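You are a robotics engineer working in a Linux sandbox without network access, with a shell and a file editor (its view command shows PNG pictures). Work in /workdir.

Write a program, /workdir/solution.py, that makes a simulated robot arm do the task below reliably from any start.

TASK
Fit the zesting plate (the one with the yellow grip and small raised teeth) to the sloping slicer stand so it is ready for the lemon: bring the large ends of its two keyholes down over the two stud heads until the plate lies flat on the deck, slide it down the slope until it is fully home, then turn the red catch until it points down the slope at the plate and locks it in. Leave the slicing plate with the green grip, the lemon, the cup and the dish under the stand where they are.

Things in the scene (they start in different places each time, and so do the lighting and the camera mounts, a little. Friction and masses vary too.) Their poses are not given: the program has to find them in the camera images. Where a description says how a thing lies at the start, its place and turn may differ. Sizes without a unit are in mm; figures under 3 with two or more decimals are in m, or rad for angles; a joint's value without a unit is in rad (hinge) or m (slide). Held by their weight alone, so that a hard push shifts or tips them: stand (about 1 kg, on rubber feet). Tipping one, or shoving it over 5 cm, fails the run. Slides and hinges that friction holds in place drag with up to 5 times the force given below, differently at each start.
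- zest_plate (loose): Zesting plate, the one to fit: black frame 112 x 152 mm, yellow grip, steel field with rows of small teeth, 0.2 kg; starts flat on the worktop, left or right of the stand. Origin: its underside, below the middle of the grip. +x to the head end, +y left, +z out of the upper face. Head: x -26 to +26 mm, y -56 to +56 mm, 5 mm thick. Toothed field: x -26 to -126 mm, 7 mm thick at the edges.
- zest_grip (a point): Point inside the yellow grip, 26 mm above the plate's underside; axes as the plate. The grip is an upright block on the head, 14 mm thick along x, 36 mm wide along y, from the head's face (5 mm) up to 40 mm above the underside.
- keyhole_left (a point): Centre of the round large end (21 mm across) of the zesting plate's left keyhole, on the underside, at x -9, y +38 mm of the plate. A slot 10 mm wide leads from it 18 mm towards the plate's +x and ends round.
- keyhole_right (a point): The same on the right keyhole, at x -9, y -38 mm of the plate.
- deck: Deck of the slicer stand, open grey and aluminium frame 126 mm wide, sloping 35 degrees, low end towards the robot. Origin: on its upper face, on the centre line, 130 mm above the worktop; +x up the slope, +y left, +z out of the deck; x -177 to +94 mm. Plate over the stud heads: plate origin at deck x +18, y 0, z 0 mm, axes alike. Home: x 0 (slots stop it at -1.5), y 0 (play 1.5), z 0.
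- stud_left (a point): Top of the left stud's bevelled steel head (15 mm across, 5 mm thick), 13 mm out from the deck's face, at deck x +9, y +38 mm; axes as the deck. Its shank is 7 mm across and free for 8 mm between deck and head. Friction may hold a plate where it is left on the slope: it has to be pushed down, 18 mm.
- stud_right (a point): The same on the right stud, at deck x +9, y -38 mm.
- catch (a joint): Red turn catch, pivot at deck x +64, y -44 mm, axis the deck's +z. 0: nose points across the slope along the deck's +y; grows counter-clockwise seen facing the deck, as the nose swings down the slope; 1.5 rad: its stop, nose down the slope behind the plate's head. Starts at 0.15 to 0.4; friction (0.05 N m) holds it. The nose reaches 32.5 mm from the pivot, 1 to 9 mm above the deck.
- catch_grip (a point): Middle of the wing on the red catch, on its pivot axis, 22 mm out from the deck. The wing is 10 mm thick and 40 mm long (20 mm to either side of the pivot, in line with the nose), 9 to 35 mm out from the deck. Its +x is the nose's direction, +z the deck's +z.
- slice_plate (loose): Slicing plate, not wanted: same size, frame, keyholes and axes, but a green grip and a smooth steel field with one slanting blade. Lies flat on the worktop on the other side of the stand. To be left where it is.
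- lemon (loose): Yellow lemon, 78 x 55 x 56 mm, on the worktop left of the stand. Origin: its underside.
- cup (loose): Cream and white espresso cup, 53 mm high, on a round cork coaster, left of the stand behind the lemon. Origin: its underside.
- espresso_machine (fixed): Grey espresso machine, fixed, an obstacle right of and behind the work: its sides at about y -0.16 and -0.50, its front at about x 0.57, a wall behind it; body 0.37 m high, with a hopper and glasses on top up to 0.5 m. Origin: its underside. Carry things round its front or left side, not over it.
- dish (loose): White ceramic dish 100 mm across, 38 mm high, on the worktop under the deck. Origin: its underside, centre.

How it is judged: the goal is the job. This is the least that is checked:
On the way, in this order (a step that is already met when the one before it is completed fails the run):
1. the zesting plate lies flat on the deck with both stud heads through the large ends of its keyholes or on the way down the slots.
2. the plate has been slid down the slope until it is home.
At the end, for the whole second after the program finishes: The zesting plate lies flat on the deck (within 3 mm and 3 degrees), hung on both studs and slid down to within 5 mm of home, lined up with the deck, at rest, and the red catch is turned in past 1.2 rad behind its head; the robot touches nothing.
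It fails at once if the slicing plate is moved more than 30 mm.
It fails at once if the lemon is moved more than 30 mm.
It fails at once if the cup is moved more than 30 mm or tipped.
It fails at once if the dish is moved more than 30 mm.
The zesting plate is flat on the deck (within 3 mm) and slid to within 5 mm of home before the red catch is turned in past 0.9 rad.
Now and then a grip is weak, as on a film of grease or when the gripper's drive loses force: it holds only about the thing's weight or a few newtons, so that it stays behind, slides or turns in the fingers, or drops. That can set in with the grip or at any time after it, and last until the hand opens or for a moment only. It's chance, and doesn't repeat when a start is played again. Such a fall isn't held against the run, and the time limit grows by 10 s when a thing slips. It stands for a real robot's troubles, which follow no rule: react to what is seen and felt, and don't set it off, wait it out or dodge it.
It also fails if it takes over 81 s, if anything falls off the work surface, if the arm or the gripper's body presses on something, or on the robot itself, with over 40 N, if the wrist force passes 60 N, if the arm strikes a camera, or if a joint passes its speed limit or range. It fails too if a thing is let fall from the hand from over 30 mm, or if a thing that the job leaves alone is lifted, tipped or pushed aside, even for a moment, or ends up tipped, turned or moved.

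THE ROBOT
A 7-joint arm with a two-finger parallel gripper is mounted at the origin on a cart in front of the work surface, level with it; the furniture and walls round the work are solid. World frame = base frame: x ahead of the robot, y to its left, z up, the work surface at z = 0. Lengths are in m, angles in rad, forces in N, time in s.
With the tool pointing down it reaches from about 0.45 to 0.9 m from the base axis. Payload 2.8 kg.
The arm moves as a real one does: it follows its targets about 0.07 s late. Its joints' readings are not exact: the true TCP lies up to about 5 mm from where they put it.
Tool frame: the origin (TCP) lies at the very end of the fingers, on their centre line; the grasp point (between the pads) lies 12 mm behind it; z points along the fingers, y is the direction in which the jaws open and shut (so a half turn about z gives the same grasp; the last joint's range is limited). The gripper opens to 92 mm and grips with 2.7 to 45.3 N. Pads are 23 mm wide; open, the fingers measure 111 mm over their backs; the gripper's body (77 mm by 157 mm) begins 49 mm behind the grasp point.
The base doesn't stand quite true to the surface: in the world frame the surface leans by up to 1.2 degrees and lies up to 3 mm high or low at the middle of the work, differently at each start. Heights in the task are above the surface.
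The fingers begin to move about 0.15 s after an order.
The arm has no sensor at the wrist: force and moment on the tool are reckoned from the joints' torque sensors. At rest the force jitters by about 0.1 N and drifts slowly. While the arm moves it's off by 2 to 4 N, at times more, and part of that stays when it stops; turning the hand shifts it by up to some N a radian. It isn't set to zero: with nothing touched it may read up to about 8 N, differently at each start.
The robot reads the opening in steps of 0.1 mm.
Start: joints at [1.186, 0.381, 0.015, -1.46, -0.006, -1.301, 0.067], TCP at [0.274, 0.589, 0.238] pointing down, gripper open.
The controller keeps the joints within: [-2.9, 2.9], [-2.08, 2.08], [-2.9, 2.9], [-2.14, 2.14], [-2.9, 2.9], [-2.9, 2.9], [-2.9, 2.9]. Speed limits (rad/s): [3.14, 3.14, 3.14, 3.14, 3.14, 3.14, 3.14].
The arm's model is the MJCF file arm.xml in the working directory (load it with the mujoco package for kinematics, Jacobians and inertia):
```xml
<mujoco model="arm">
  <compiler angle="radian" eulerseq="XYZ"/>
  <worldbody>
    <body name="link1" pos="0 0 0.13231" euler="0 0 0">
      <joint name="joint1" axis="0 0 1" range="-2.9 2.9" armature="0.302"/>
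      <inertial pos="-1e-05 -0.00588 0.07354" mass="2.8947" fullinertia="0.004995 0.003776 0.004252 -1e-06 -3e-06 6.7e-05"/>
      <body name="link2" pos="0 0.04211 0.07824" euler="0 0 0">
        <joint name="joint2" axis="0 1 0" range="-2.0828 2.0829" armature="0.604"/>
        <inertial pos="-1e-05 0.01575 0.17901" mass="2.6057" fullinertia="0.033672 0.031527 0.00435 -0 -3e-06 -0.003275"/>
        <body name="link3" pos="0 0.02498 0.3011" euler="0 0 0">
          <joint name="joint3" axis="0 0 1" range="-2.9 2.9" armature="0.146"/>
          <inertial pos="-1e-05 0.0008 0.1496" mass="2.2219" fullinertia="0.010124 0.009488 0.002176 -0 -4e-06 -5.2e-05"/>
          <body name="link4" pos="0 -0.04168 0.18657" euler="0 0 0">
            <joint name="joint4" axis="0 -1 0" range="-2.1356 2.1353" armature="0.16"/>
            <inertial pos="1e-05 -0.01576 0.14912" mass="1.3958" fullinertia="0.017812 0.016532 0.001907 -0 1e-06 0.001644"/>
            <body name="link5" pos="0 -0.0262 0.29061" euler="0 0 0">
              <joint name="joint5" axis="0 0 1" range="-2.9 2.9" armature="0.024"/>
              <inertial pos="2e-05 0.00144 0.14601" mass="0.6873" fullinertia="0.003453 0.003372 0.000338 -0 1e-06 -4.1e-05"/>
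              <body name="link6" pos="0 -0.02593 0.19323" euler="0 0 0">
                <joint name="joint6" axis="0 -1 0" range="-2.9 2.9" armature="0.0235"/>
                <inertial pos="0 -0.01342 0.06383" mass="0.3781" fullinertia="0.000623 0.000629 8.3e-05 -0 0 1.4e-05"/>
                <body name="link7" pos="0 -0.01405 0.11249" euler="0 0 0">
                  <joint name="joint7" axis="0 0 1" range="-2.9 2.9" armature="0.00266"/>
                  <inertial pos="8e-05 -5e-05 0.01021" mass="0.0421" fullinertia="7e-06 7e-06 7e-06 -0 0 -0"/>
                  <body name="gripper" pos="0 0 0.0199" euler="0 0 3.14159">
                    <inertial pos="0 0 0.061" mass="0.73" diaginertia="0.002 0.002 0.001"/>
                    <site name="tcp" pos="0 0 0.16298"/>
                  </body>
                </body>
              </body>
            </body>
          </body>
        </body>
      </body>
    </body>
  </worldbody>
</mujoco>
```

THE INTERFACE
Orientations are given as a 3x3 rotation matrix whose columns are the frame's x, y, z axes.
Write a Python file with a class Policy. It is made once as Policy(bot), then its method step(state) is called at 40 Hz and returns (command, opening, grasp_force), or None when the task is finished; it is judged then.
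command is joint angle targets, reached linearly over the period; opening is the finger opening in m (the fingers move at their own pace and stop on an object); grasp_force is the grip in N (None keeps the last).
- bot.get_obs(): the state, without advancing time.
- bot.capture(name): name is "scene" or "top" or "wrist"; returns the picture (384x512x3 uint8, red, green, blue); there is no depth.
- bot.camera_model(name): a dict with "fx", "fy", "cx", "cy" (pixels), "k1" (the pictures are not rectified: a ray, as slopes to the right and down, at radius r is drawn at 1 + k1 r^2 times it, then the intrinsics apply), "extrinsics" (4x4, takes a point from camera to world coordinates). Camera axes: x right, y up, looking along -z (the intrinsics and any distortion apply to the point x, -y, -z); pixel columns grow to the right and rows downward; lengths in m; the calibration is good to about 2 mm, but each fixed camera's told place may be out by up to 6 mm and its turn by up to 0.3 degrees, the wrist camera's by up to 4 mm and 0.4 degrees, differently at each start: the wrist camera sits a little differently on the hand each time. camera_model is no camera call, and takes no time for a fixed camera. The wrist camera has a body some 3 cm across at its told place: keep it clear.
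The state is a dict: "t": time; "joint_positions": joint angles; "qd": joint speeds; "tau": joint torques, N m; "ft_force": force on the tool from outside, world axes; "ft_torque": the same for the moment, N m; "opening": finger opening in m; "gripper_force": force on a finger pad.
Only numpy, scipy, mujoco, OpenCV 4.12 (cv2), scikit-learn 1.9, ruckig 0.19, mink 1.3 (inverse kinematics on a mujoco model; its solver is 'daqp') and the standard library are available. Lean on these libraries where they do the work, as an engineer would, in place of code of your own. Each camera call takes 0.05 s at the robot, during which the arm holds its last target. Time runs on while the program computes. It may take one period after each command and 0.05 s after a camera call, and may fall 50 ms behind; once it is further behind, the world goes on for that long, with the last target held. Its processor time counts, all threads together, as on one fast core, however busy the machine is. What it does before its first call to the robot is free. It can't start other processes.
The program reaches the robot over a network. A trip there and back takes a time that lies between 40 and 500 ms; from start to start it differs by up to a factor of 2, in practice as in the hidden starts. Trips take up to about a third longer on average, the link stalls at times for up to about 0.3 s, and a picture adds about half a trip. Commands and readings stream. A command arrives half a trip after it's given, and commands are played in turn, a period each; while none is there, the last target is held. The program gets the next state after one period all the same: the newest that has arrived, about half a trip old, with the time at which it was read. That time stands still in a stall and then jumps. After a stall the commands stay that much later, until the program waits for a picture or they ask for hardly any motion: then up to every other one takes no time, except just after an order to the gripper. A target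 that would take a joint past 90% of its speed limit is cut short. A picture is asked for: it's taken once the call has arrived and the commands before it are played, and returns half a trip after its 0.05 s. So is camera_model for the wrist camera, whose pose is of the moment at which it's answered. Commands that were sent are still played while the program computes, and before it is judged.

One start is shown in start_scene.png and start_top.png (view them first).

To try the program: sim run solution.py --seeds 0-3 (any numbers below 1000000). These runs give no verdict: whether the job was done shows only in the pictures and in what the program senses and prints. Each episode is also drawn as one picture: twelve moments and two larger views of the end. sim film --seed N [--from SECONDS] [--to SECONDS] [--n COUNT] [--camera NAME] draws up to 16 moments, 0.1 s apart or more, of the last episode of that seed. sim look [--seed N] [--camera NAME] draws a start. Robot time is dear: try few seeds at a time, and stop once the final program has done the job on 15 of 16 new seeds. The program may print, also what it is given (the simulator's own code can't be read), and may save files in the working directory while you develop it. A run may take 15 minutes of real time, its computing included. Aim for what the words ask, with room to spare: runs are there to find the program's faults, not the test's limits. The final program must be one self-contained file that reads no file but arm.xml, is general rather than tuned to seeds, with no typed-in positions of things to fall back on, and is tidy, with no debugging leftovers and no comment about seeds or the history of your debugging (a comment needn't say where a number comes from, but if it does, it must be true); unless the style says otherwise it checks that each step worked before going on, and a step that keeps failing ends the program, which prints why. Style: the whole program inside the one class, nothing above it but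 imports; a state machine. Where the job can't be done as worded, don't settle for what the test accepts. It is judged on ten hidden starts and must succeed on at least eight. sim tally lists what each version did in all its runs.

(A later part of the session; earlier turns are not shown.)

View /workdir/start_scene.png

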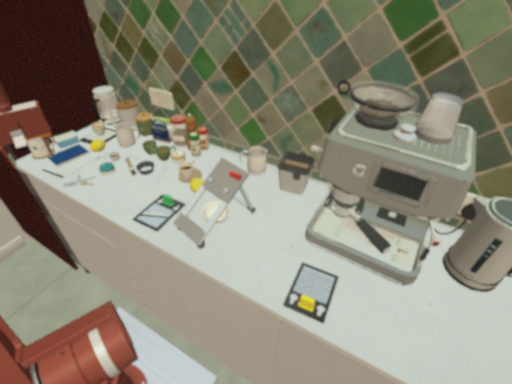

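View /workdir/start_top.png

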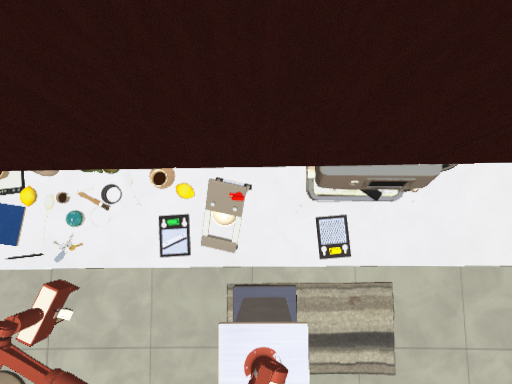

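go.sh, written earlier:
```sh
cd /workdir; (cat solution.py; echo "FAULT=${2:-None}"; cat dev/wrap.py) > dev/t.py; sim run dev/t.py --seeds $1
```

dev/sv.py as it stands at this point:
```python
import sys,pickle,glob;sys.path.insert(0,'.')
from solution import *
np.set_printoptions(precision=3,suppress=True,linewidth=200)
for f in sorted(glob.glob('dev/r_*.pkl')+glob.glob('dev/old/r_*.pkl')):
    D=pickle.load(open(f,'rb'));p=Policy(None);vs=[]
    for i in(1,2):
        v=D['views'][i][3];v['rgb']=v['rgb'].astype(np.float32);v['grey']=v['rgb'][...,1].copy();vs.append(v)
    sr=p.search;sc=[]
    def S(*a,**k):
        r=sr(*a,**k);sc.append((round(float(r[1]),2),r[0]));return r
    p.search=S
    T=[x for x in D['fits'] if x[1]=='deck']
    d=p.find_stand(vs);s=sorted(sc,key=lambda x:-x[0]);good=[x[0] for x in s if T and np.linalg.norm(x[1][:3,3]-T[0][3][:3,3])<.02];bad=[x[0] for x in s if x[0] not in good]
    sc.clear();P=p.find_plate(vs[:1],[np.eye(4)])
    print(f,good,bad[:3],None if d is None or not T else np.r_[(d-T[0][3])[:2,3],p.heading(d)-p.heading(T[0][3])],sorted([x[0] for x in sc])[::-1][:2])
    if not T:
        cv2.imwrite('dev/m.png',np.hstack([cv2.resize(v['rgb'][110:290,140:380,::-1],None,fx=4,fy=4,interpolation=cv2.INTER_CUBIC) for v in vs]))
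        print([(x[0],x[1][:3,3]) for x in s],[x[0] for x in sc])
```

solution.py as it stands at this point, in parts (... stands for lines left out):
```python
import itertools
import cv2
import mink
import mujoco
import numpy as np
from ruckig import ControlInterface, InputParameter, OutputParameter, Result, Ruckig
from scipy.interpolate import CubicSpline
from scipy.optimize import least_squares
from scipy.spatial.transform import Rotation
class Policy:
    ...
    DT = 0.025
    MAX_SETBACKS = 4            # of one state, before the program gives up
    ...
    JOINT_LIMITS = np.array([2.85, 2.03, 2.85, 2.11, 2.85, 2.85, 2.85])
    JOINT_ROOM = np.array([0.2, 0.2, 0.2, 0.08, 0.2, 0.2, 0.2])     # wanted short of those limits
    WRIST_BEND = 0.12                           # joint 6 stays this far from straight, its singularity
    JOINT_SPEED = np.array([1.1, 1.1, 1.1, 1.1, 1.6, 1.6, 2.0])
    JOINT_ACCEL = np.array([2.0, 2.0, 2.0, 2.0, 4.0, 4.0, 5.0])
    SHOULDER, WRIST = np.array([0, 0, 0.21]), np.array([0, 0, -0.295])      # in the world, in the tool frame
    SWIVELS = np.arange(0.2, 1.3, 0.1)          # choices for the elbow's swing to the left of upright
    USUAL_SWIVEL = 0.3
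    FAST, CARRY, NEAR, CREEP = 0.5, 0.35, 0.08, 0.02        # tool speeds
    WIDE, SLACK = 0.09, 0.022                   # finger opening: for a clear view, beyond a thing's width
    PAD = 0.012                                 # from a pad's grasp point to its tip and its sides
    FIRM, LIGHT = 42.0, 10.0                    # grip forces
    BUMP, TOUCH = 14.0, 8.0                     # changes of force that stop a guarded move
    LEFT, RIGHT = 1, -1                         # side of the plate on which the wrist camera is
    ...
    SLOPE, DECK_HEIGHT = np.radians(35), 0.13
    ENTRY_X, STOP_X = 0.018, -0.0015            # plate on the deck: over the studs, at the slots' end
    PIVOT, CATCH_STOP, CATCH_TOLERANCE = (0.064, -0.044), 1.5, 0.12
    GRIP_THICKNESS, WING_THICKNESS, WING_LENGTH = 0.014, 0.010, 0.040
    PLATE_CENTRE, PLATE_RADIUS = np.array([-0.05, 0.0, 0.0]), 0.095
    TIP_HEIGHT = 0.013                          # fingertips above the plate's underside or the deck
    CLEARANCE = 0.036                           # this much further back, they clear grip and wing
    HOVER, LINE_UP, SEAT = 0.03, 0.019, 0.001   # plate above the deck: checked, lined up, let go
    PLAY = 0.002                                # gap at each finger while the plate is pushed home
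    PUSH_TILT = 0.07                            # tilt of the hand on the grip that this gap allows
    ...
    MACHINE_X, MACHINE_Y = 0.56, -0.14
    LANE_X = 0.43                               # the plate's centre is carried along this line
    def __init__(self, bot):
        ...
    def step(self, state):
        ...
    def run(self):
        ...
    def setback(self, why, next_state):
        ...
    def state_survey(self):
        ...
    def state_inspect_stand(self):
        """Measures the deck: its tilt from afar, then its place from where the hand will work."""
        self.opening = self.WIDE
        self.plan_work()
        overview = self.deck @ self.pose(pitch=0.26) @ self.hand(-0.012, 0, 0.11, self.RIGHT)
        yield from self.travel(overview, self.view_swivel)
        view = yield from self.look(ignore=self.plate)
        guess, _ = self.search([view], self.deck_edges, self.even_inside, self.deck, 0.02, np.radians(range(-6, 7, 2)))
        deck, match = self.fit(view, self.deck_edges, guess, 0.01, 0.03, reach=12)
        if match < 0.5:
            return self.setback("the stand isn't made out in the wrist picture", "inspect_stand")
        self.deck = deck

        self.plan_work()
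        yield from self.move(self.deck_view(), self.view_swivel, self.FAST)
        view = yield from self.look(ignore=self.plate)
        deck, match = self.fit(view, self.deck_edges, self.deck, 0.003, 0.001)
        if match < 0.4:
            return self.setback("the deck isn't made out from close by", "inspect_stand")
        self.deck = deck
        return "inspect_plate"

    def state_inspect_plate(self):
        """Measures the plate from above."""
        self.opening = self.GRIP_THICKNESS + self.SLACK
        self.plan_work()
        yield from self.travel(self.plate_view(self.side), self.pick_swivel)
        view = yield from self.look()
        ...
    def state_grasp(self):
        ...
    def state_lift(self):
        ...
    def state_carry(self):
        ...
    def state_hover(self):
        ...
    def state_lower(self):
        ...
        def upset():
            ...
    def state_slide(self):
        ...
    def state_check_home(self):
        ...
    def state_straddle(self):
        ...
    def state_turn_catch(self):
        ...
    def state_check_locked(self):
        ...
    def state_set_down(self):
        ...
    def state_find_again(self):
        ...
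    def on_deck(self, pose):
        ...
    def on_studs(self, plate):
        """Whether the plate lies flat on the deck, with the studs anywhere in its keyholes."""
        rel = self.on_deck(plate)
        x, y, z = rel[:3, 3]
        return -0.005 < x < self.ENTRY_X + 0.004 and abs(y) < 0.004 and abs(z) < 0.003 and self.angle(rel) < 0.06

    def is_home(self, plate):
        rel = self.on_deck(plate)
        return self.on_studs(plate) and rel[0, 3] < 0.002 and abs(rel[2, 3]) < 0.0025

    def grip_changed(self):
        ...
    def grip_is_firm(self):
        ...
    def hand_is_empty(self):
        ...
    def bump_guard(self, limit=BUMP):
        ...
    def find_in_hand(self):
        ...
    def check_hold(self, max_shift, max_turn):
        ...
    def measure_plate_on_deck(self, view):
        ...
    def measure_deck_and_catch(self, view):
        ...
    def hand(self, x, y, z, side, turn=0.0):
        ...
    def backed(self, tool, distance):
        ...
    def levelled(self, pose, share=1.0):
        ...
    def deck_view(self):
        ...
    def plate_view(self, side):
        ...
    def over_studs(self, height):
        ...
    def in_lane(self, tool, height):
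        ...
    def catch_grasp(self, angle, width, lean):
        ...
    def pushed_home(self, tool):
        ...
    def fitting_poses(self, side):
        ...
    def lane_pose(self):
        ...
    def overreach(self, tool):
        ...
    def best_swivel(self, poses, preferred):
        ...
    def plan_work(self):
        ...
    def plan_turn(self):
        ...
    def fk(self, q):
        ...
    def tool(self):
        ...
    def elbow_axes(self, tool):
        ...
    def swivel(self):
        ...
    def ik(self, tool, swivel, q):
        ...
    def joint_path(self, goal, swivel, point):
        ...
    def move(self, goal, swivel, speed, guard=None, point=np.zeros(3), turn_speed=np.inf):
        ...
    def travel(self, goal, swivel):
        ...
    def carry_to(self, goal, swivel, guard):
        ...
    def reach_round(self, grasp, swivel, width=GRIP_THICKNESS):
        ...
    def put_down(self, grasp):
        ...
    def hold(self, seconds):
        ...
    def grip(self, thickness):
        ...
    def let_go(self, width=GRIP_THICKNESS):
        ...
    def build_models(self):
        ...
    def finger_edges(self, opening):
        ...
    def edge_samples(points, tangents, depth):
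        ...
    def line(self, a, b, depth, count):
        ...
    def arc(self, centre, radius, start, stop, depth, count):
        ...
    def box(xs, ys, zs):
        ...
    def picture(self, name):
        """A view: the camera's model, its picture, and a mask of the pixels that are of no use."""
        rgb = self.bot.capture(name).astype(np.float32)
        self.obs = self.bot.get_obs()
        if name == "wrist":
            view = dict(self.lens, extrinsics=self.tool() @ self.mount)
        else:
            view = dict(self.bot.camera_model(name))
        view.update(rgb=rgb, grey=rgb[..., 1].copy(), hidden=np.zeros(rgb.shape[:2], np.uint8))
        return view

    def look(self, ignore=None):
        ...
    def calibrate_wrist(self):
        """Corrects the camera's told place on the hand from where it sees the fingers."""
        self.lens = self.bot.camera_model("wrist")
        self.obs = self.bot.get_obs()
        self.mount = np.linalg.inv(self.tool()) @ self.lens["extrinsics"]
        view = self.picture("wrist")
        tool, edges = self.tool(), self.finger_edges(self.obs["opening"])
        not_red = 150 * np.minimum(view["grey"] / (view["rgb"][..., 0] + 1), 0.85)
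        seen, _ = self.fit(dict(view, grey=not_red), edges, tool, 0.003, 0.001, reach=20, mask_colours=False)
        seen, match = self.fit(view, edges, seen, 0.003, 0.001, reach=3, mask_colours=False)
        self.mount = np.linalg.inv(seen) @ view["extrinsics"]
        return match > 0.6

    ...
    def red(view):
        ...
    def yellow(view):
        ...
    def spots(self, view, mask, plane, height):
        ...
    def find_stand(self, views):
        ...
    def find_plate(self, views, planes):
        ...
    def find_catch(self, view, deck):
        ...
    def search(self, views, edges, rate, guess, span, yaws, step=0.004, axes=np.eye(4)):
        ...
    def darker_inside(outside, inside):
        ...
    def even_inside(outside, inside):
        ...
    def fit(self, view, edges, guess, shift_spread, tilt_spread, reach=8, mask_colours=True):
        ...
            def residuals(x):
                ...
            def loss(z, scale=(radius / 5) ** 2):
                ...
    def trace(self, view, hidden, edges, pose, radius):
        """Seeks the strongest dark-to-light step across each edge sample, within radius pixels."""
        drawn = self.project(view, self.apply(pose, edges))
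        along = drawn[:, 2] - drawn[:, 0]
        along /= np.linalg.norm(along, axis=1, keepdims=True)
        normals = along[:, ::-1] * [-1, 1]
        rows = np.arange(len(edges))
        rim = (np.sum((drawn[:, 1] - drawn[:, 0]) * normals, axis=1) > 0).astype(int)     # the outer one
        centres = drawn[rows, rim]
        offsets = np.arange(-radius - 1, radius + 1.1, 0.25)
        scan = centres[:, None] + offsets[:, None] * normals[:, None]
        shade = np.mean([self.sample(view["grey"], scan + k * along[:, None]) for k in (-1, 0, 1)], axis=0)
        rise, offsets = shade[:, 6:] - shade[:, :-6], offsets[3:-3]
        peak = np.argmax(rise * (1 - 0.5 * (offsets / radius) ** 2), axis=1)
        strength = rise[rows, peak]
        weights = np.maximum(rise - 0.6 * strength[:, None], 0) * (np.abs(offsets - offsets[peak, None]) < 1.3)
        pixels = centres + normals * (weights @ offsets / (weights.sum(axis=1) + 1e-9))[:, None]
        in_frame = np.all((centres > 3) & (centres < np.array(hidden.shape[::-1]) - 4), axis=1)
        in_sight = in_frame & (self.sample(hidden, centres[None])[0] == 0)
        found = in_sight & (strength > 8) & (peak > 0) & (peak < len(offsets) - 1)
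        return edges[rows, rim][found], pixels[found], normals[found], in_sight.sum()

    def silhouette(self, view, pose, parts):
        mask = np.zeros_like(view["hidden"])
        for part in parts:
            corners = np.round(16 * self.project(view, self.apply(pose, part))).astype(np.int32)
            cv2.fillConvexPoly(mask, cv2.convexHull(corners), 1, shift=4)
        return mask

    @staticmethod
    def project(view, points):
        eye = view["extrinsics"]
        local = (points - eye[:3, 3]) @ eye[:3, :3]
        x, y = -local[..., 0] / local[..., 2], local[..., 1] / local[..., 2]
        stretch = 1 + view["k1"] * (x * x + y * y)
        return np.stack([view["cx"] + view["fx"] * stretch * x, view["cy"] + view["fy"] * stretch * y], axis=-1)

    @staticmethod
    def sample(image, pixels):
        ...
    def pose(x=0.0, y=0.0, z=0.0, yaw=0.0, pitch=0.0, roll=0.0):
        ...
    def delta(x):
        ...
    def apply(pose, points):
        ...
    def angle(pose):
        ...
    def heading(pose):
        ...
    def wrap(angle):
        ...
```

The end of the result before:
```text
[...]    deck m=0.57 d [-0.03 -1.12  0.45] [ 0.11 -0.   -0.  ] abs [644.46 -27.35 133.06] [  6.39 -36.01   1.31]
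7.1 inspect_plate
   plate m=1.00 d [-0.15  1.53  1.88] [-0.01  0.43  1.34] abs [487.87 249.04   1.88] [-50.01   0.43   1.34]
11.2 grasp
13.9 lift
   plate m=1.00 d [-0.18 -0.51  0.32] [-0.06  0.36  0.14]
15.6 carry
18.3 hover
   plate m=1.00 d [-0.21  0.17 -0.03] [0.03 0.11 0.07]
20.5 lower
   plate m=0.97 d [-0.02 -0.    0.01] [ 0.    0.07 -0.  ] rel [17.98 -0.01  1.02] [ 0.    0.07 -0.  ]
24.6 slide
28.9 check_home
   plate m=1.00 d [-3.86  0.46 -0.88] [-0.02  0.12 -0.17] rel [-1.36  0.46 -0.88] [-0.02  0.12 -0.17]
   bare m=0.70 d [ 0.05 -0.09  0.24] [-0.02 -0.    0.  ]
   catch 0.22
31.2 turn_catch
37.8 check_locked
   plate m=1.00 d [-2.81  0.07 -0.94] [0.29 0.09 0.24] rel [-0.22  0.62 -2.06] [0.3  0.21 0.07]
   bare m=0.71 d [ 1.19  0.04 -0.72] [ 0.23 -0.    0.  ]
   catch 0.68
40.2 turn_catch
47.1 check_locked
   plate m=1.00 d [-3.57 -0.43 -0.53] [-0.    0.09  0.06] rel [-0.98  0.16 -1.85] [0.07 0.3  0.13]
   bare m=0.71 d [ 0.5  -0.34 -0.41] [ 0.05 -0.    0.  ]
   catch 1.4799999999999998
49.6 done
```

```bash
cd /workdir && cat > /tmp/e.py <<'E'
exec(open('dev/ed.py').read())
rep("""        return -0.005 < x < self.ENTRY_X + 0.004 and abs(y) < 0.004 and abs(z) < 0.003 and self.angle(rel) < 0.06
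""","""        flat = -0.004 < z < 0.003 and self.angle(rel) < 0.06        # z below 0 is measuring error
        return flat and -0.005 < x < self.ENTRY_X + 0.004 and abs(y) < 0.004
""")
rep("abs(rel[2, 3]) < 0.0025","rel[2, 3] < 0.002")
save()
E
python /tmp/e.py; grep -h "rel" dev/old/*.txt | sed 's/.*rel //' | tr -d '[]' | awk '$1<5{print $3}' | sort -n | tr '\n' ' '; for i in 1 2 3 4; do OMP_NUM_THREADS=1 python dev/dry.py $i > dev/dry$i.txt 2>&1 & done; wait; tail -n 8 dev/dry?.txt
```

View /workdir/pics/film_43_236.png

```text
-1.75 -1.55 -1.17 -1.15 -1.14 -1.1 -1.1 -1.03 -1.02 -1.01 -0.9 -0.9 -0.87 -0.86 -0.86 -0.81 -0.81 -0.8 -0.8 -0.8 -0.77 -0.76 -0.76 -0.75 -0.72 -0.72 -0.7 -0.69 -0.69 -0.67 -0.67 -0.67 -0.65 -0.62 -0.61 -0.61 -0.6 -0.57 -0.55 -0.52 -0.51 -0.5 -0.42 -0.24 -0.22 0.1 6.65 ==> dev/dry1.txt <==
    ~~~~~~~~~~~~~~^^
  File "/workdir/solution.py", line 481, in plan_work
    viewing = [self.deck_view(), *self.fitting_poses(self.RIGHT)]
               ~~~~~~~~~~~~~~^^
  File "/workdir/solution.py", line 410, in deck_view
    return self.deck @ self.hand(0.03, 0, 0.055, self.RIGHT)
           ~~~~~~~~~~^~~~~~~~~~~~~~~~~~~~~~~~~~~~~~~~~~~~~~~
ValueError: matmul: Input operand 0 does not have enough dimensions (has 0, gufunc core with signature (n?,k),(k,m?)->(n?,m?) requires 1)

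==> dev/dry2.txt <==
    ~~~~~~~~~~~~~~^^
  File "/workdir/solution.py", line 481, in plan_work
    viewing = [self.deck_view(), *self.fitting_poses(self.RIGHT)]
               ~~~~~~~~~~~~~~^^
  File "/workdir/solution.py", line 410, in deck_view
    return self.deck @ self.hand(0.03, 0, 0.055, self.RIGHT)
           ~~~~~~~~~~^~~~~~~~~~~~~~~~~~~~~~~~~~~~~~~~~~~~~~~
ValueError: matmul: Input operand 0 does not have enough dimensions (has 0, gufunc core with signature (n?,k),(k,m?)->(n?,m?) requires 1)

==> dev/dry3.txt <==
    ~~~~~~~~~~~~~~^^
  File "/workdir/solution.py", line 481, in plan_work
    viewing = [self.deck_view(), *self.fitting_poses(self.RIGHT)]
               ~~~~~~~~~~~~~~^^
  File "/workdir/solution.py", line 410, in deck_view
    return self.deck @ self.hand(0.03, 0, 0.055, self.RIGHT)
           ~~~~~~~~~~^~~~~~~~~~~~~~~~~~~~~~~~~~~~~~~~~~~~~~~
ValueError: matmul: Input operand 0 does not have enough dimensions (has 0, gufunc core with signature (n?,k),(k,m?)->(n?,m?) requires 1)

==> dev/dry4.txt <==
    ~~~~~~~~~~~~~~^^
  File "/workdir/solution.py", line 481, in plan_work
    viewing = [self.deck_view(), *self.fitting_poses(self.RIGHT)]
               ~~~~~~~~~~~~~~^^
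  File "/workdir/solution.py", line 410, in deck_view
    return self.deck @ self.hand(0.03, 0, 0.055, self.RIGHT)
           ~~~~~~~~~~^~~~~~~~~~~~~~~~~~~~~~~~~~~~~~~~~~~~~~~
ValueError: matmul: Input operand 0 does not have enough dimensions (has 0, gufunc core with signature (n?,k),(k,m?)->(n?,m?) requires 1)
```

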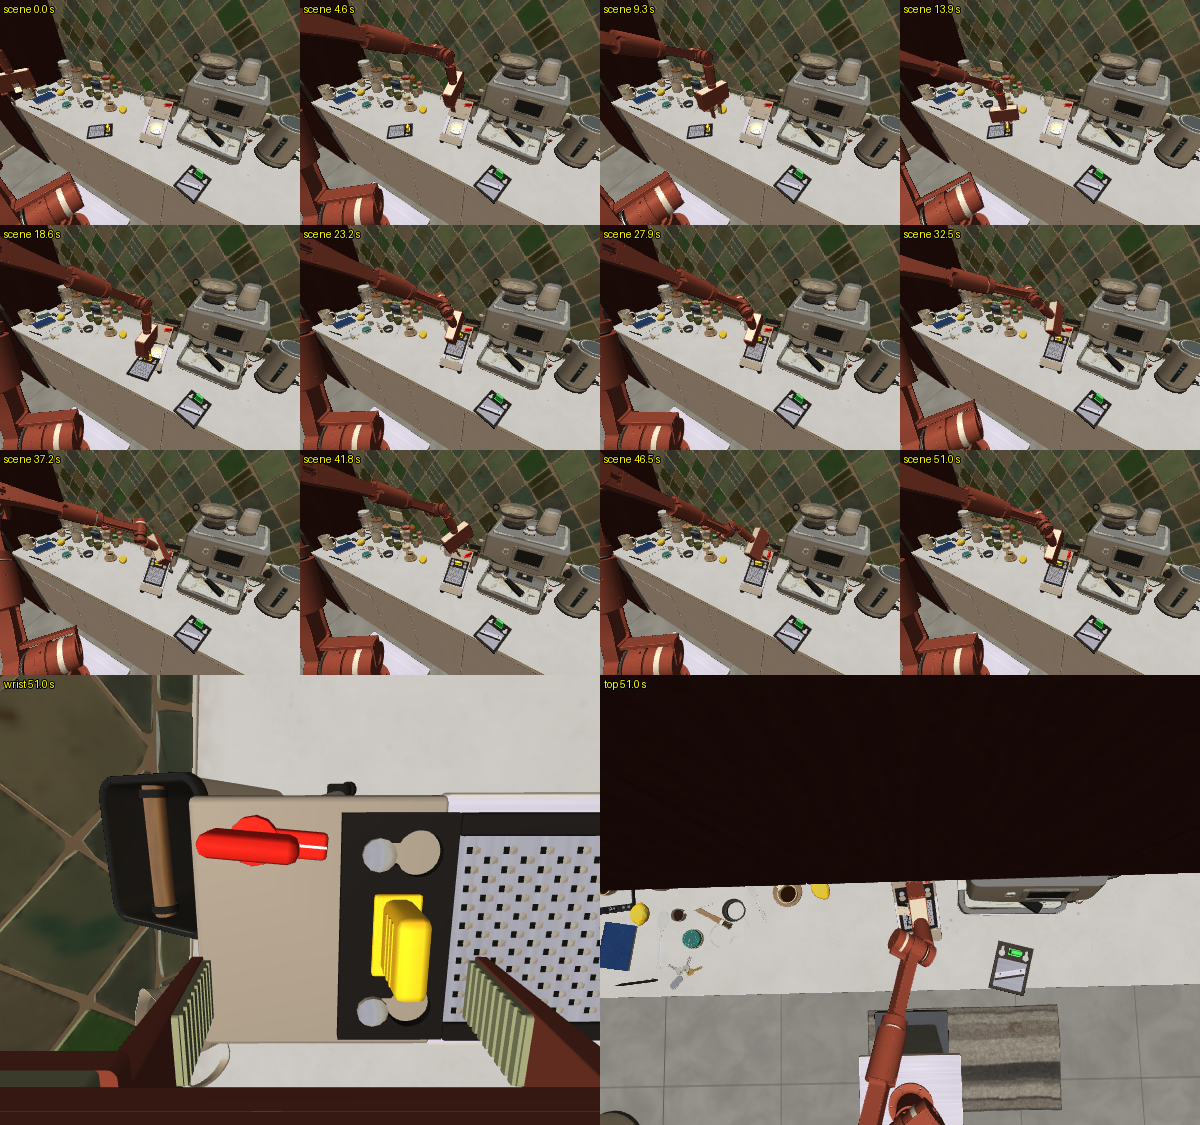

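```bash
cd /workdir && grep -n "search" dev/dry*.py; cp solution.py dev/before_rgb.py; cat > /tmp/e.py <<'E'
exec(open('dev/ed.py').read())
rep('''view.update(rgb=rgb, grey=rgb[..., 1].copy(), hidden''','''view.update(rgb=rgb, hidden''')
rep('''        not_red = 150 * np.minimum(view["grey"] / (view["rgb"][..., 0] + 1), 0.85)
        seen, _ = self.fit(dict(view, grey=not_red), edges, tool, 0.003, 0.001, reach=20, mask_colours=False)
        seen, match = self.fit(view, edges, seen,''','''        red, green, _ = np.split(view["rgb"], 3, axis=2)
        not_red = 150 * np.minimum(green / (red + 1), 0.85)
        seen, _ = self.fit(dict(view, rgb=not_red), edges, tool, 0.003, 0.001, reach=20, mask_colours=False)
        seen, match = self.fit(dict(view, rgb=green), edges, seen,''')
rep('''self.sample(view["grey"], scan''','''self.sample(view["rgb"], scan''')
rep("rise, offsets = shade[:, 6:] - shade[:, :-6], offsets[3:-3]","rise, offsets = np.max(shade[:, 6:] - shade[:, :-6], axis=-1), offsets[3:-3]")
rep("Seeks the strongest dark-to-light step across each edge sample, within radius pixels.","Seeks the strongest dark-to-light step in any colour across each edge sample, within radius pixels.")
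save()
E
python /tmp/e.py; awk 'length>120' solution.py; grep -n grey solution.py
cat > dev/sv4.py <<'E'
import sys,pickle,glob,time;sys.path.insert(0,'.');sys.path.insert(0,'dev')
import solution,before_rgb
import numpy as np
np.set_printoptions(precision=2,suppress=True,linewidth=220)
A,B=before_rgb.Policy(None),solution.Policy(None);out={};rng=np.random.default_rng(0)
for f in sorted(glob.glob('dev/r_*.pkl')+glob.glob('dev/old/r_*.pkl')):
    D=pickle.load(open(f,'rb'))
    for x in D['views']:
        v=x[3];v['rgb']=v['rgb'].astype(np.float32);v['grey']=v['rgb'][...,1].copy()
    prev=None
    for i,n,e,T,m in D['fits']:
        if n=='hand' or m<.5:continue
        st=D['views'][i][1];v=D['views'][i][3]
        far=(n=='deck' and prev!='deck') or st=='inspect_plate';prev=n
        g=T@A.delta(np.r_[rng.uniform(-1,1,3)*.0015,0,0,0])
        args=(.01,.03,12) if far else (.003,.03) if n=='plate' else (.003,.001)
        r=[p.fit(v,e,g,*args) for p in(A,B)]
        d=np.linalg.inv(r[0][0])@r[1][0]
        out.setdefault((n,st,far),[]).append([r[0][1],r[1][1],*d[:3,3]*1e3,A.angle(d)*57.3])
for k,a in out.items():
    a=np.array(a);print(k,len(a),'old',np.sort(a[:,0])[:3],'new',np.sort(a[:,1])[:3],'means',a.mean(0),'max',np.abs(a[:,2:]).max(0))
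E
OMP_NUM_THREADS=1 python dev/sv4.py
```

```text
dev/dry.py:11:    def search(s,v,e,g,*a,**k):return g,1
('deck', 'inspect_stand', True) 28 old [0.71 0.75 0.75] new [0.75 0.75 0.76] means [ 0.83  0.84 -0.02  0.01 -0.06  0.02] max [0.1  0.07 0.22 0.07]
('deck', 'inspect_stand', False) 28 old [0.56 0.57 0.65] new [0.64 0.67 0.68] means [ 0.75  0.77 -0.01  0.01 -0.05  0.01] max [0.07 0.06 0.17 0.03]
('plate', 'inspect_plate', True) 33 old [0.99 1.   1.  ] new [0.99 1.   1.  ] means [ 1.    1.    0.    0.   -0.02  0.02] max [0.01 0.02 0.07 0.06]
('plate', 'lift', False) 33 old [0.46 0.56 0.94] new [0.46 0.56 0.94] means [ 0.97  0.97 -0.    0.   -0.01  0.02] max [0.01 0.02 0.09 0.09]
('plate', 'hover', False) 25 old [0.65 0.81 0.94] new [0.66 0.82 0.94] means [0.97 0.97 0.   0.   0.   0.02] max [0.07 0.01 0.19 0.09]
('plate', 'lower', False) 23 old [0.94 0.96 0.97] new [0.94 0.96 0.97] means [ 0.98  0.98 -0.    0.   -0.    0.02] max [0.   0.01 0.02 0.06]
('plate', 'check_home', False) 25 old [1. 1. 1.] new [1. 1. 1.] means [ 1.    1.   -0.    0.   -0.01  0.01] max [0.01 0.01 0.04 0.04]
('bare', 'check_home', False) 23 old [0.63 0.63 0.64] new [0.6  0.62 0.64] means [ 0.72  0.73 -0.01  0.01 -0.04  0.01] max [0.08 0.07 0.19 0.03]
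('plate', 'check_locked', False) 26 old [1. 1. 1.] new [1. 1. 1.] means [ 1.    1.   -0.    0.   -0.02  0.02] max [0.01 0.01 0.06 0.04]
('bare', 'check_locked', False) 26 old [0.6  0.6  0.64] new [0.61 0.63 0.66] means [ 0.73  0.74  0.    0.01 -0.05  0.01] max [0.07 0.05 0.22 0.02]
('plate', 'carry', False) 10 old [0.91 0.94 0.97] new [0.91 0.94 0.99] means [ 0.98  0.98 -0.    0.   -0.01  0.02] max [0.   0.01 0.03 0.03]
```

```bash
cd /workdir && sed -i 's/def search(s,v,e,g,/def search(s,v,e,r,g,/' dev/dry.py && for i in 1 2 3 4; do OMP_NUM_THREADS=1 python dev/dry.py $i > dev/dry$i.txt 2>&1 & done; wait; tail -n 8 dev/dry?.txt; cat dev/dry.py | head -60
```

```text
==> dev/dry1.txt <==
[ 0.54 -0.05  0.09] [0.49 0.35] 199 drop -1 65.175 1.95 (0.022, 'turn_catch') Locked: plate at x -1.5, y 0.0, z -0.0 mm on the deck, catch at 1.50 rad.
q4 2.093275526495682 [36.485 37.325 49.115 50.975]

==> dev/dry2.txt <==
q4 2.0982985581757725 [37.35  38.95  48.225 49.275]

==> dev/dry3.txt <==
[ 0.53 -0.05  0.14] [0.51 0.41] -105 drop -1 65.625 1.98 (0.023, 'turn_catch') Locked: plate at x -1.5, y 0.0, z 0.0 mm on the deck, catch at 1.50 rad.
q4 2.091816275576123 [36.51  38.7   46.12  48.425]

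==> dev/dry4.txt <==
q4 2.0876961704463994 [36.19   41.0125 49.65   52.15  ]
# kinematic dry run: perfect perception, random layouts; checks reach, joint speed and clearance to the machine
import sys;sys.path.insert(0,'.')
from solution import *
class Dry(Policy):
    def calibrate_wrist(s):return True
    def picture(s,n):return None
    def look(s,ignore=None):
        yield from s.hold(.8)
    def find_stand(s,v):return s.D
    def find_plate(s,v,p):return s.P
    def search(s,v,e,r,g,*a,**k):return g,1
    def fit(s,v,e,g,*a,**k):return g,1
    def find_catch(s,v,d):return s.catch_goal if s.state=='check_locked' else u(.15,.4)
    def check_hold(s,*a):
        yield from s.hold(.8)
        if s.fail==s.state=='hover': s.fail=None;return False
        return True
    def grip_changed(s):return False
    def find_in_hand(s):
        yield from s.hold(.8);return s.fk(s.q)@s.held
    def grip(s,t):
        yield from s.hold(.8);return True
rng=np.random.default_rng(int(sys.argv[1]));import io,contextlib
for i in range(100):
    p=Dry(None);u=rng.uniform
    d=(rng.choice([u(.53,.55),u(.53,.67)]),rng.choice([u(-.052,.0),u(-.02,.22)]),u(-.25,.25));side=rng.choice([-1,1]);yaw=rng.choice([0,-90,180,90])+u(-25,25)
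    pl=(u(.41,.53),u(max(.25,d[1]+.2),.45) if side>0 else u(-.4,min(-.21,d[1]-.2)))
    p.D=p.pose(d[0],d[1],.13,yaw=d[2],pitch=-p.SLOPE+u(-.02,.02));p.P=p.pose(*pl,0,yaw=np.radians(yaw));p.fail=f=rng.choice([None,'hover','carry','drop']);tf=u(.1,3);tc=0
    q=np.array([1.186,0.381,0.015,-1.46,-0.006,-1.301,0.067]);n=0;vm=0;ov=(0,'');o=io.StringIO()
    with contextlib.redirect_stdout(o):
      while r:=p.step(dict(t=n*.025,joint_positions=q,opening=0 if f=='drop' and tc>tf and p.state in('carry','set_down') and tc<50 else .014,gripper_force=20 if tc>tf and f in('carry','drop') and tc<50 else 42,ft_force=np.zeros(3))):
        q4=max(globals().get('q4',0),abs(q[3]));vm=max(vm,np.abs(r[0]-q).max()/.025);q=r[0];n+=1;tc+=.025*(p.state=='carry')+100*(p.state in('inspect_plate','inspect_stand') and tc>0)
        if n%4==0 and p.state not in('grasp','lift','inspect_plate') and (pl[0]<.48 or pl[1]>0):ov=max(ov,(round(float(p.overreach(p.fk(q))),3),p.state))
    T=globals().get("T",[])+[n*.025]*(f is None)
    if p.state!='done' or ov[0]>.02 or vm>2.1 or n>3200:print(np.round(d,2),np.round(pl,2),round(yaw),f,p.side,n*.025,round(vm,2),ov,o.getvalue().splitlines()[-1])
print("q4",q4,np.percentile(T,[10,50,90,100]))
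```

```bash
cd /workdir && md5sum solution.py && sim run solution.py --seeds 300-303
```

```text
4624fca5e7f49d460cb7574bf09974db  solution.py
seed 300: ran (39.33 s, 0.74 s of it while the program computed)
  peaks (forces smoothed over 0.04 s; joint_speed as a share of its limit): {'wrist_N': 5.1, 'joint_speed': 0.58}
  printed:
    Locked: plate at x -1.1, y -0.0, z -0.2 mm on the deck, catch at 1.51 rad.
seed 301: ran (40.73 s, 0.72 s of it while the program computed)
  peaks (forces smoothed over 0.04 s; joint_speed as a share of its limit): {'wrist_N': 8.5, 'joint_speed': 0.51}
  printed:
    Locked: plate at x -0.9, y 0.1, z -0.2 mm on the deck, catch at 1.49 rad.
seed 302: ran (42.54 s, 0.8 s of it while the program computed)
  peaks (forces smoothed over 0.04 s; joint_speed as a share of its limit): {'wrist_N': 7.96, 'joint_speed': 0.45}
  printed:
    Locked: plate at x -1.3, y 0.6, z -0.8 mm on the deck, catch at 1.50 rad.
seed 303: ran (39.47 s, 0.77 s of it while the program computed)
  peaks (forces smoothed over 0.04 s; joint_speed as a share of its limit): {'wrist_N': 7.28, 'joint_speed': 0.51}
  printed:
    Locked: plate at x -1.6, y -0.3, z -0.8 mm on the deck, catch at 1.50 rad.
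seed 300 drawn, picture: /workdir/pics/film_47_300.png
seed 301 drawn, picture: /workdir/pics/film_47_301.png
seed 302 drawn, picture: /workdir/pics/film_47_302.png
seed 303 drawn, picture: /workdir/pics/film_47_303.png
4 run
```

```bash
cd /workdir && sim run solution.py --seeds 304-309
```

```text
seed 304: ran (39.83 s, 0.74 s of it while the program computed)
  peaks (forces smoothed over 0.04 s; joint_speed as a share of its limit): {'wrist_N': 8.31, 'joint_speed': 0.59}
  printed:
    Locked: plate at x -1.2, y 0.3, z -0.3 mm on the deck, catch at 1.50 rad.
seed 305: ran (42.67 s, 0.66 s of it while the program computed)
  peaks (forces smoothed over 0.04 s; joint_speed as a share of its limit): {'wrist_N': 8.78, 'joint_speed': 0.44}
  printed:
    Locked: plate at x -1.1, y 0.4, z -0.6 mm on the deck, catch at 1.50 rad.
seed 306: ran (52.33 s, 0.93 s of it while the program computed)
  peaks (forces smoothed over 0.04 s; joint_speed as a share of its limit): {'wrist_N': 15.18, 'joint_speed': 0.61}
  printed:
    Locked: plate at x -1.3, y 0.2, z -0.9 mm on the deck, catch at 1.49 rad.
seed 307: ran (21.8 s, 0.88 s of it while the program computed)
  peaks (forces smoothed over 0.04 s; joint_speed as a share of its limit): {'wrist_N': 4.57, 'joint_speed': 0.39}
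  printed:
    6.4 s, inspect_stand: the deck isn't made out from close by; next: inspect_stand
    11.1 s, inspect_stand: the deck isn't made out from close by; next: inspect_stand
    15.8 s, inspect_stand: the deck isn't made out from close by; next: inspect_stand
    Gave up in state 'inspect_stand': the deck isn't made out from close by
seed 308: ran (38.91 s, 0.86 s of it while the program computed)
  peaks (forces smoothed over 0.04 s; joint_speed as a share of its limit): {'wrist_N': 6.41, 'joint_speed': 0.53}
  printed:
    Locked: plate at x -1.1, y -0.3, z -0.4 mm on the deck, catch at 1.50 rad.
seed 309: ran (41.07 s, 0.73 s of it while the program computed)
  peaks (forces smoothed over 0.04 s; joint_speed as a share of its limit): {'wrist_N': 8.77, 'joint_speed': 0.44}
  printed:
    Locked: plate at x -1.1, y 0.3, z -0.7 mm on the deck, catch at 1.50 rad.
seed 304 drawn, picture: /workdir/pics/film_53_304.png
seed 305 drawn, picture: /workdir/pics/film_53_305.png
seed 306 drawn, picture: /workdir/pics/film_53_306.png
seed 307 drawn, picture: /workdir/pics/film_53_307.png
seed 308 drawn, picture: /workdir/pics/film_53_308.png
seed 309 drawn, picture: /workdir/pics/film_53_309.png
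6 run
```

```bash
cd /workdir && mv dev/r_* dev/old/; sh dev/go.sh 307; cat dev/r_*.txt; cat dev/view.py; id=$(ls dev/r_*.pkl | sed 's/[^0-9]//g'); python dev/view.py $id
```

View /workdir/dev/m.png

```text
seed 307: ran (21.82 s, 0.92 s of it while the program computed)
  peaks (forces smoothed over 0.04 s; joint_speed as a share of its limit): {'wrist_N': 4.59, 'joint_speed': 0.39}
  printed:
    6.4 s, inspect_stand: the deck isn't made out from close by; next: inspect_stand
    11.2 s, inspect_stand: the deck isn't made out from close by; next: inspect_stand
    15.8 s, inspect_stand: the deck isn't made out from close by; next: inspect_stand
    Gave up in state 'inspect_stand': the deck isn't made out from close by
    dev/r_517892 side -1 [0.3 0.3 0.3]
seed 307 drawn, picture: /workdir/pics/film_54_307.png
1 run
0.0 survey
   hand m=0.99 d [1.97 3.4  0.49] [-0.33 -0.    0.  ]
   hand m=0.96 d [0.04 0.07 0.23] [-0.02  0.   -0.  ]
1.0 inspect_stand
   deck m=0.95 d [1.81 1.68 0.9 ] [0.06 0.49 1.4 ] abs [649.74 151.61 131.78] [ 11.07 -34.51   1.36]
   deck m=0.00 d [ 0. -0.  0.] [0. 0. 0.] abs [649.74 151.61 131.78] [ 11.07 -34.51   1.36]
   deck m=0.94 d [0.09 0.89 0.13] [ 0.02 -0.04  0.15] abs [649.56 152.47 131.95] [ 11.09 -34.55   1.5 ]
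   deck m=0.00 d [-0. -0.  0.] [-0.  0. -0.] abs [649.56 152.47 131.95] [ 11.09 -34.55   1.5 ]
   deck m=0.94 d [ 0.02 -0.01 -0.01] [0.01 0.02 0.01] abs [649.58 152.47 131.95] [ 11.11 -34.53   1.5 ]
   deck m=0.00 d [-0. -0. -0.] [-0.  0. -0.] abs [649.58 152.47 131.95] [ 11.11 -34.53   1.5 ]
   deck m=0.94 d [-0.01 -0.    0.  ] [ 0.   -0.01 -0.03] abs [649.57 152.47 131.94] [ 11.11 -34.54   1.46]
   deck m=0.00 d [0. 0. 0.] [0. 0. 0.] abs [649.57 152.47 131.94] [ 11.11 -34.54   1.46]
import sys,pickle;sys.path.insert(0,'.');sys.path.insert(0,'dev')
from solution import *
from k import fk
D=pickle.load(open(f'dev/r_{sys.argv[1]}.pkl','rb'));P=Policy
ims=[]
for i,(n,st,o,v) in enumerate(D['views']):
    if i<3:continue
    im=v['rgb'][...,::-1].copy();im[v['hidden']>0]+=np.uint8([40,0,0])
    for j,nm,E,T,m in D['fits']:
        if j==i:
            for u in P.project(v,P.apply(T,E[:,0])):cv2.circle(im,tuple((np.clip(u,-99,999)*8).astype(int)),7,(0,255,0),-1,cv2.LINE_AA,3)
    cv2.putText(im,f"{i} {st} {o['t']:.1f}",(5,15),0,.5,(255,255,255));ims.append(im)
while len(ims)%4:ims.append(0*im)
cv2.imwrite('dev/m.png',np.vstack([np.hstack(ims[i:i+4]) for i in range(0,len(ims),4)]))
if len(sys.argv)>2:
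    np.set_printoptions(precision=1,suppress=True)
    for s,r,st in D['log'][::int(sys.argv[4])]:
        if r and float(sys.argv[2])<s['t']<float(sys.argv[3]):print(f"{s['t']:.2f} {st} o={s['opening']*1e3:.1f} c={r[1]*1e3:.0f} g={s['gripper_force']:.1f}",s['ft_force'],fk(s['joint_positions'])[:3,3]*1e3,(fk(s['joint_positions'])-fk(r[0]))[:3,3]*1e3)
```

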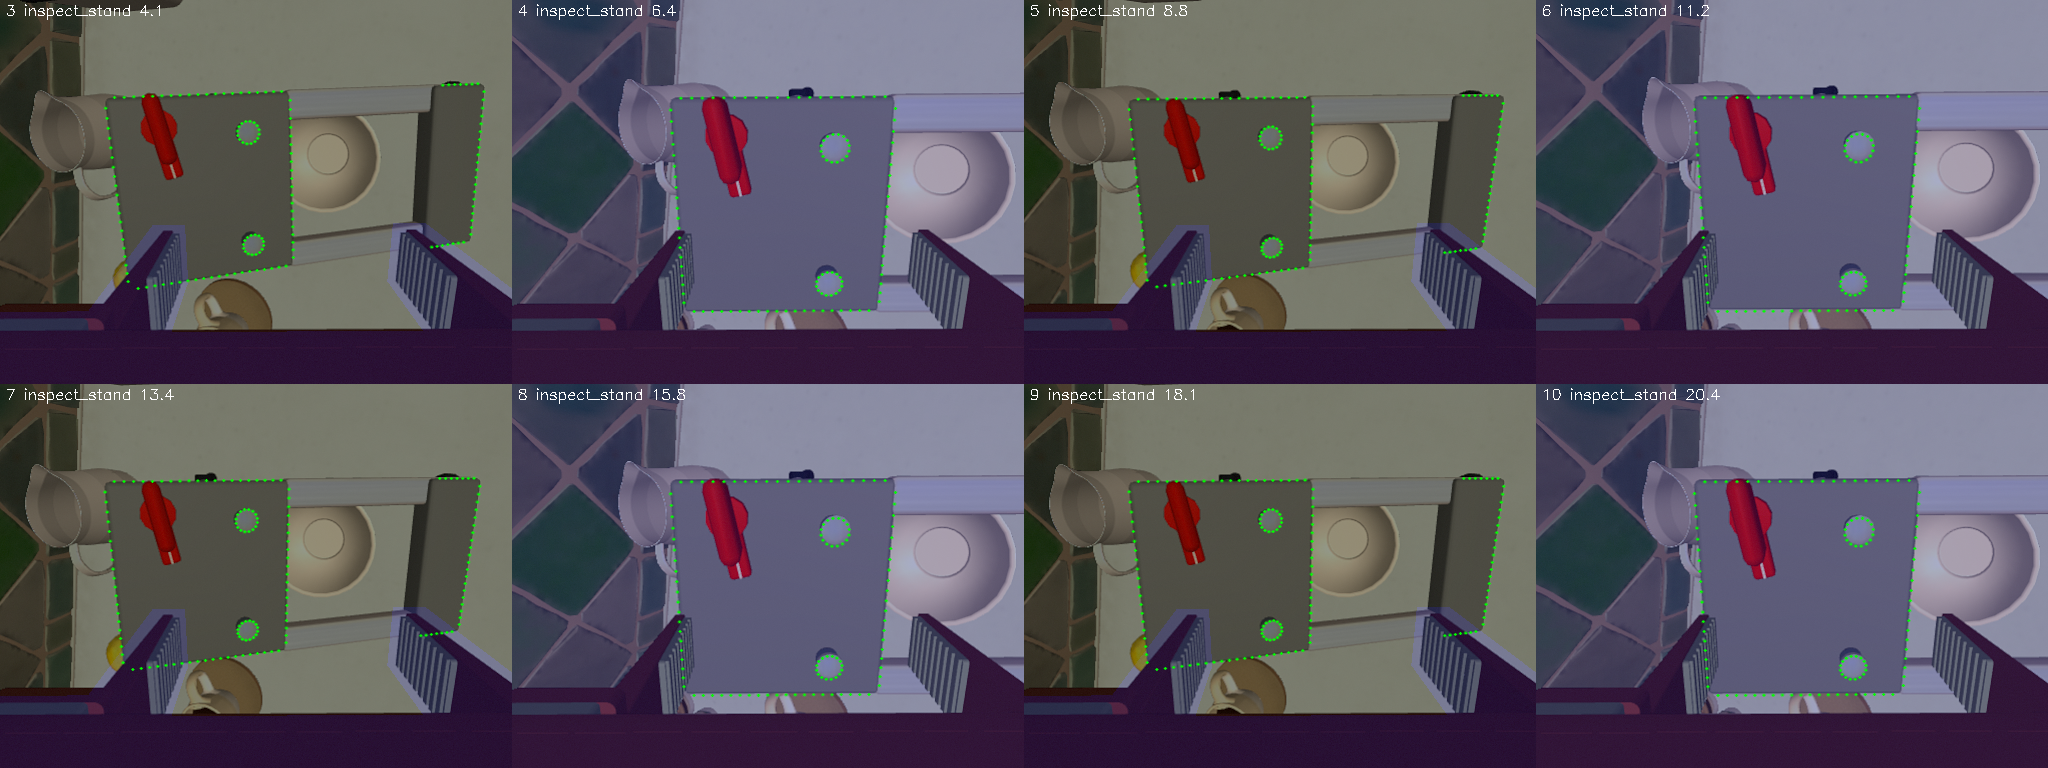

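```bash
cd /workdir && cat > /tmp/c.py <<'E'
import sys,pickle,glob;sys.path.insert(0,'.')
from solution import *
np.set_printoptions(precision=2,suppress=True,linewidth=200)
K={}
for f in glob.glob('dev/old/r_*.pkl')+glob.glob('dev/r_*.pkl'):
    D=pickle.load(open(f,'rb'))
    for n,_,_,v in D['views'][:3]:K.setdefault(n,[]).append([v['k1'],(256**2+192**2)/v['fx']**2])
for n,a in K.items():print(n,np.min(a,0),np.max(a,0))
for x in D['views']:v=x[3];v['rgb']=v['rgb'].astype(np.float32)
p=Policy(None);P=p.find_plate([D['views'][1][3]],[np.eye(4)]);v=D['views'][4][3]
b=p.box((-131, 31), (-60, 60), (0, 10));W=p.apply(P,b)
print(P[:3,3],p.apply(np.linalg.inv(v['extrinsics']),W),p.project(v,W),p.silhouette(v,P,[b]).mean())
E
python /tmp/c.py
cat > /tmp/e.py <<'E'
exec(open('dev/ed.py').read())
rep('''    def project(view, points):
''','''    def project(view, points):
        """Pixels of world points. Points far to the side or behind the camera stay outside the picture."""
''')
rep('''        x, y = -local[..., 0] / local[..., 2], local[..., 1] / local[..., 2]
        stretch = 1 + view["k1"] * (x * x + y * y)
''','''        depth = np.maximum(-local[..., 2], 0.01)
        x, y = local[..., 0] / depth, -local[..., 1] / depth
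        stretch = 1 + view["k1"] * np.minimum(x * x + y * y, 2.0)
''')
save()
E
python /tmp/e.py; python /tmp/c.py
```

```text
wrist [0.   0.73] [0.   0.73]
top [0.04 0.68] [0.04 0.68]
scene [-0.04  1.21] [-0.04  1.21]
[ 0.46 -0.27  0.  ] [[ 0.45  0.35  0.02]
 [ 0.45  0.34  0.03]
 [ 0.43  0.24 -0.02]
 [ 0.43  0.23 -0.01]
 [ 0.32  0.4  -0.05]
 [ 0.32  0.4  -0.05]
 [ 0.3   0.29 -0.1 ]
 [ 0.3   0.29 -0.09]] [[-20385.6   15982.45]
 [-10665.09   8593.19]
 [ 23095.23 -12267.09]
 [ 70767.91 -38388.58]
 [  3280.4   -3584.2 ]
 [  4055.24  -4606.93]
 [  1469.62   -978.25]
 [  1562.11  -1080.72]] 1.0
wrist [0.   0.73] [0.   0.73]
top [0.04 0.68] [0.04 0.68]
scene [-0.04  1.21] [-0.04  1.21]
[ 0.46 -0.27  0.  ] [[ 0.45  0.35  0.02]
 [ 0.45  0.34  0.03]
 [ 0.43  0.24 -0.02]
 [ 0.43  0.23 -0.01]
 [ 0.32  0.4  -0.05]
 [ 0.32  0.4  -0.05]
 [ 0.3   0.29 -0.1 ]
 [ 0.3   0.29 -0.09]] [[ 17297.65 -12849.98]
 [ 17084.06 -12760.82]
 [  7922.08  -3991.2 ]
 [ 12265.24  -6380.42]
 [  2520.61  -2636.88]
 [  2867.43  -3108.27]
 [  1401.87   -913.14]
 [  1477.85   -998.86]] 0.0
```

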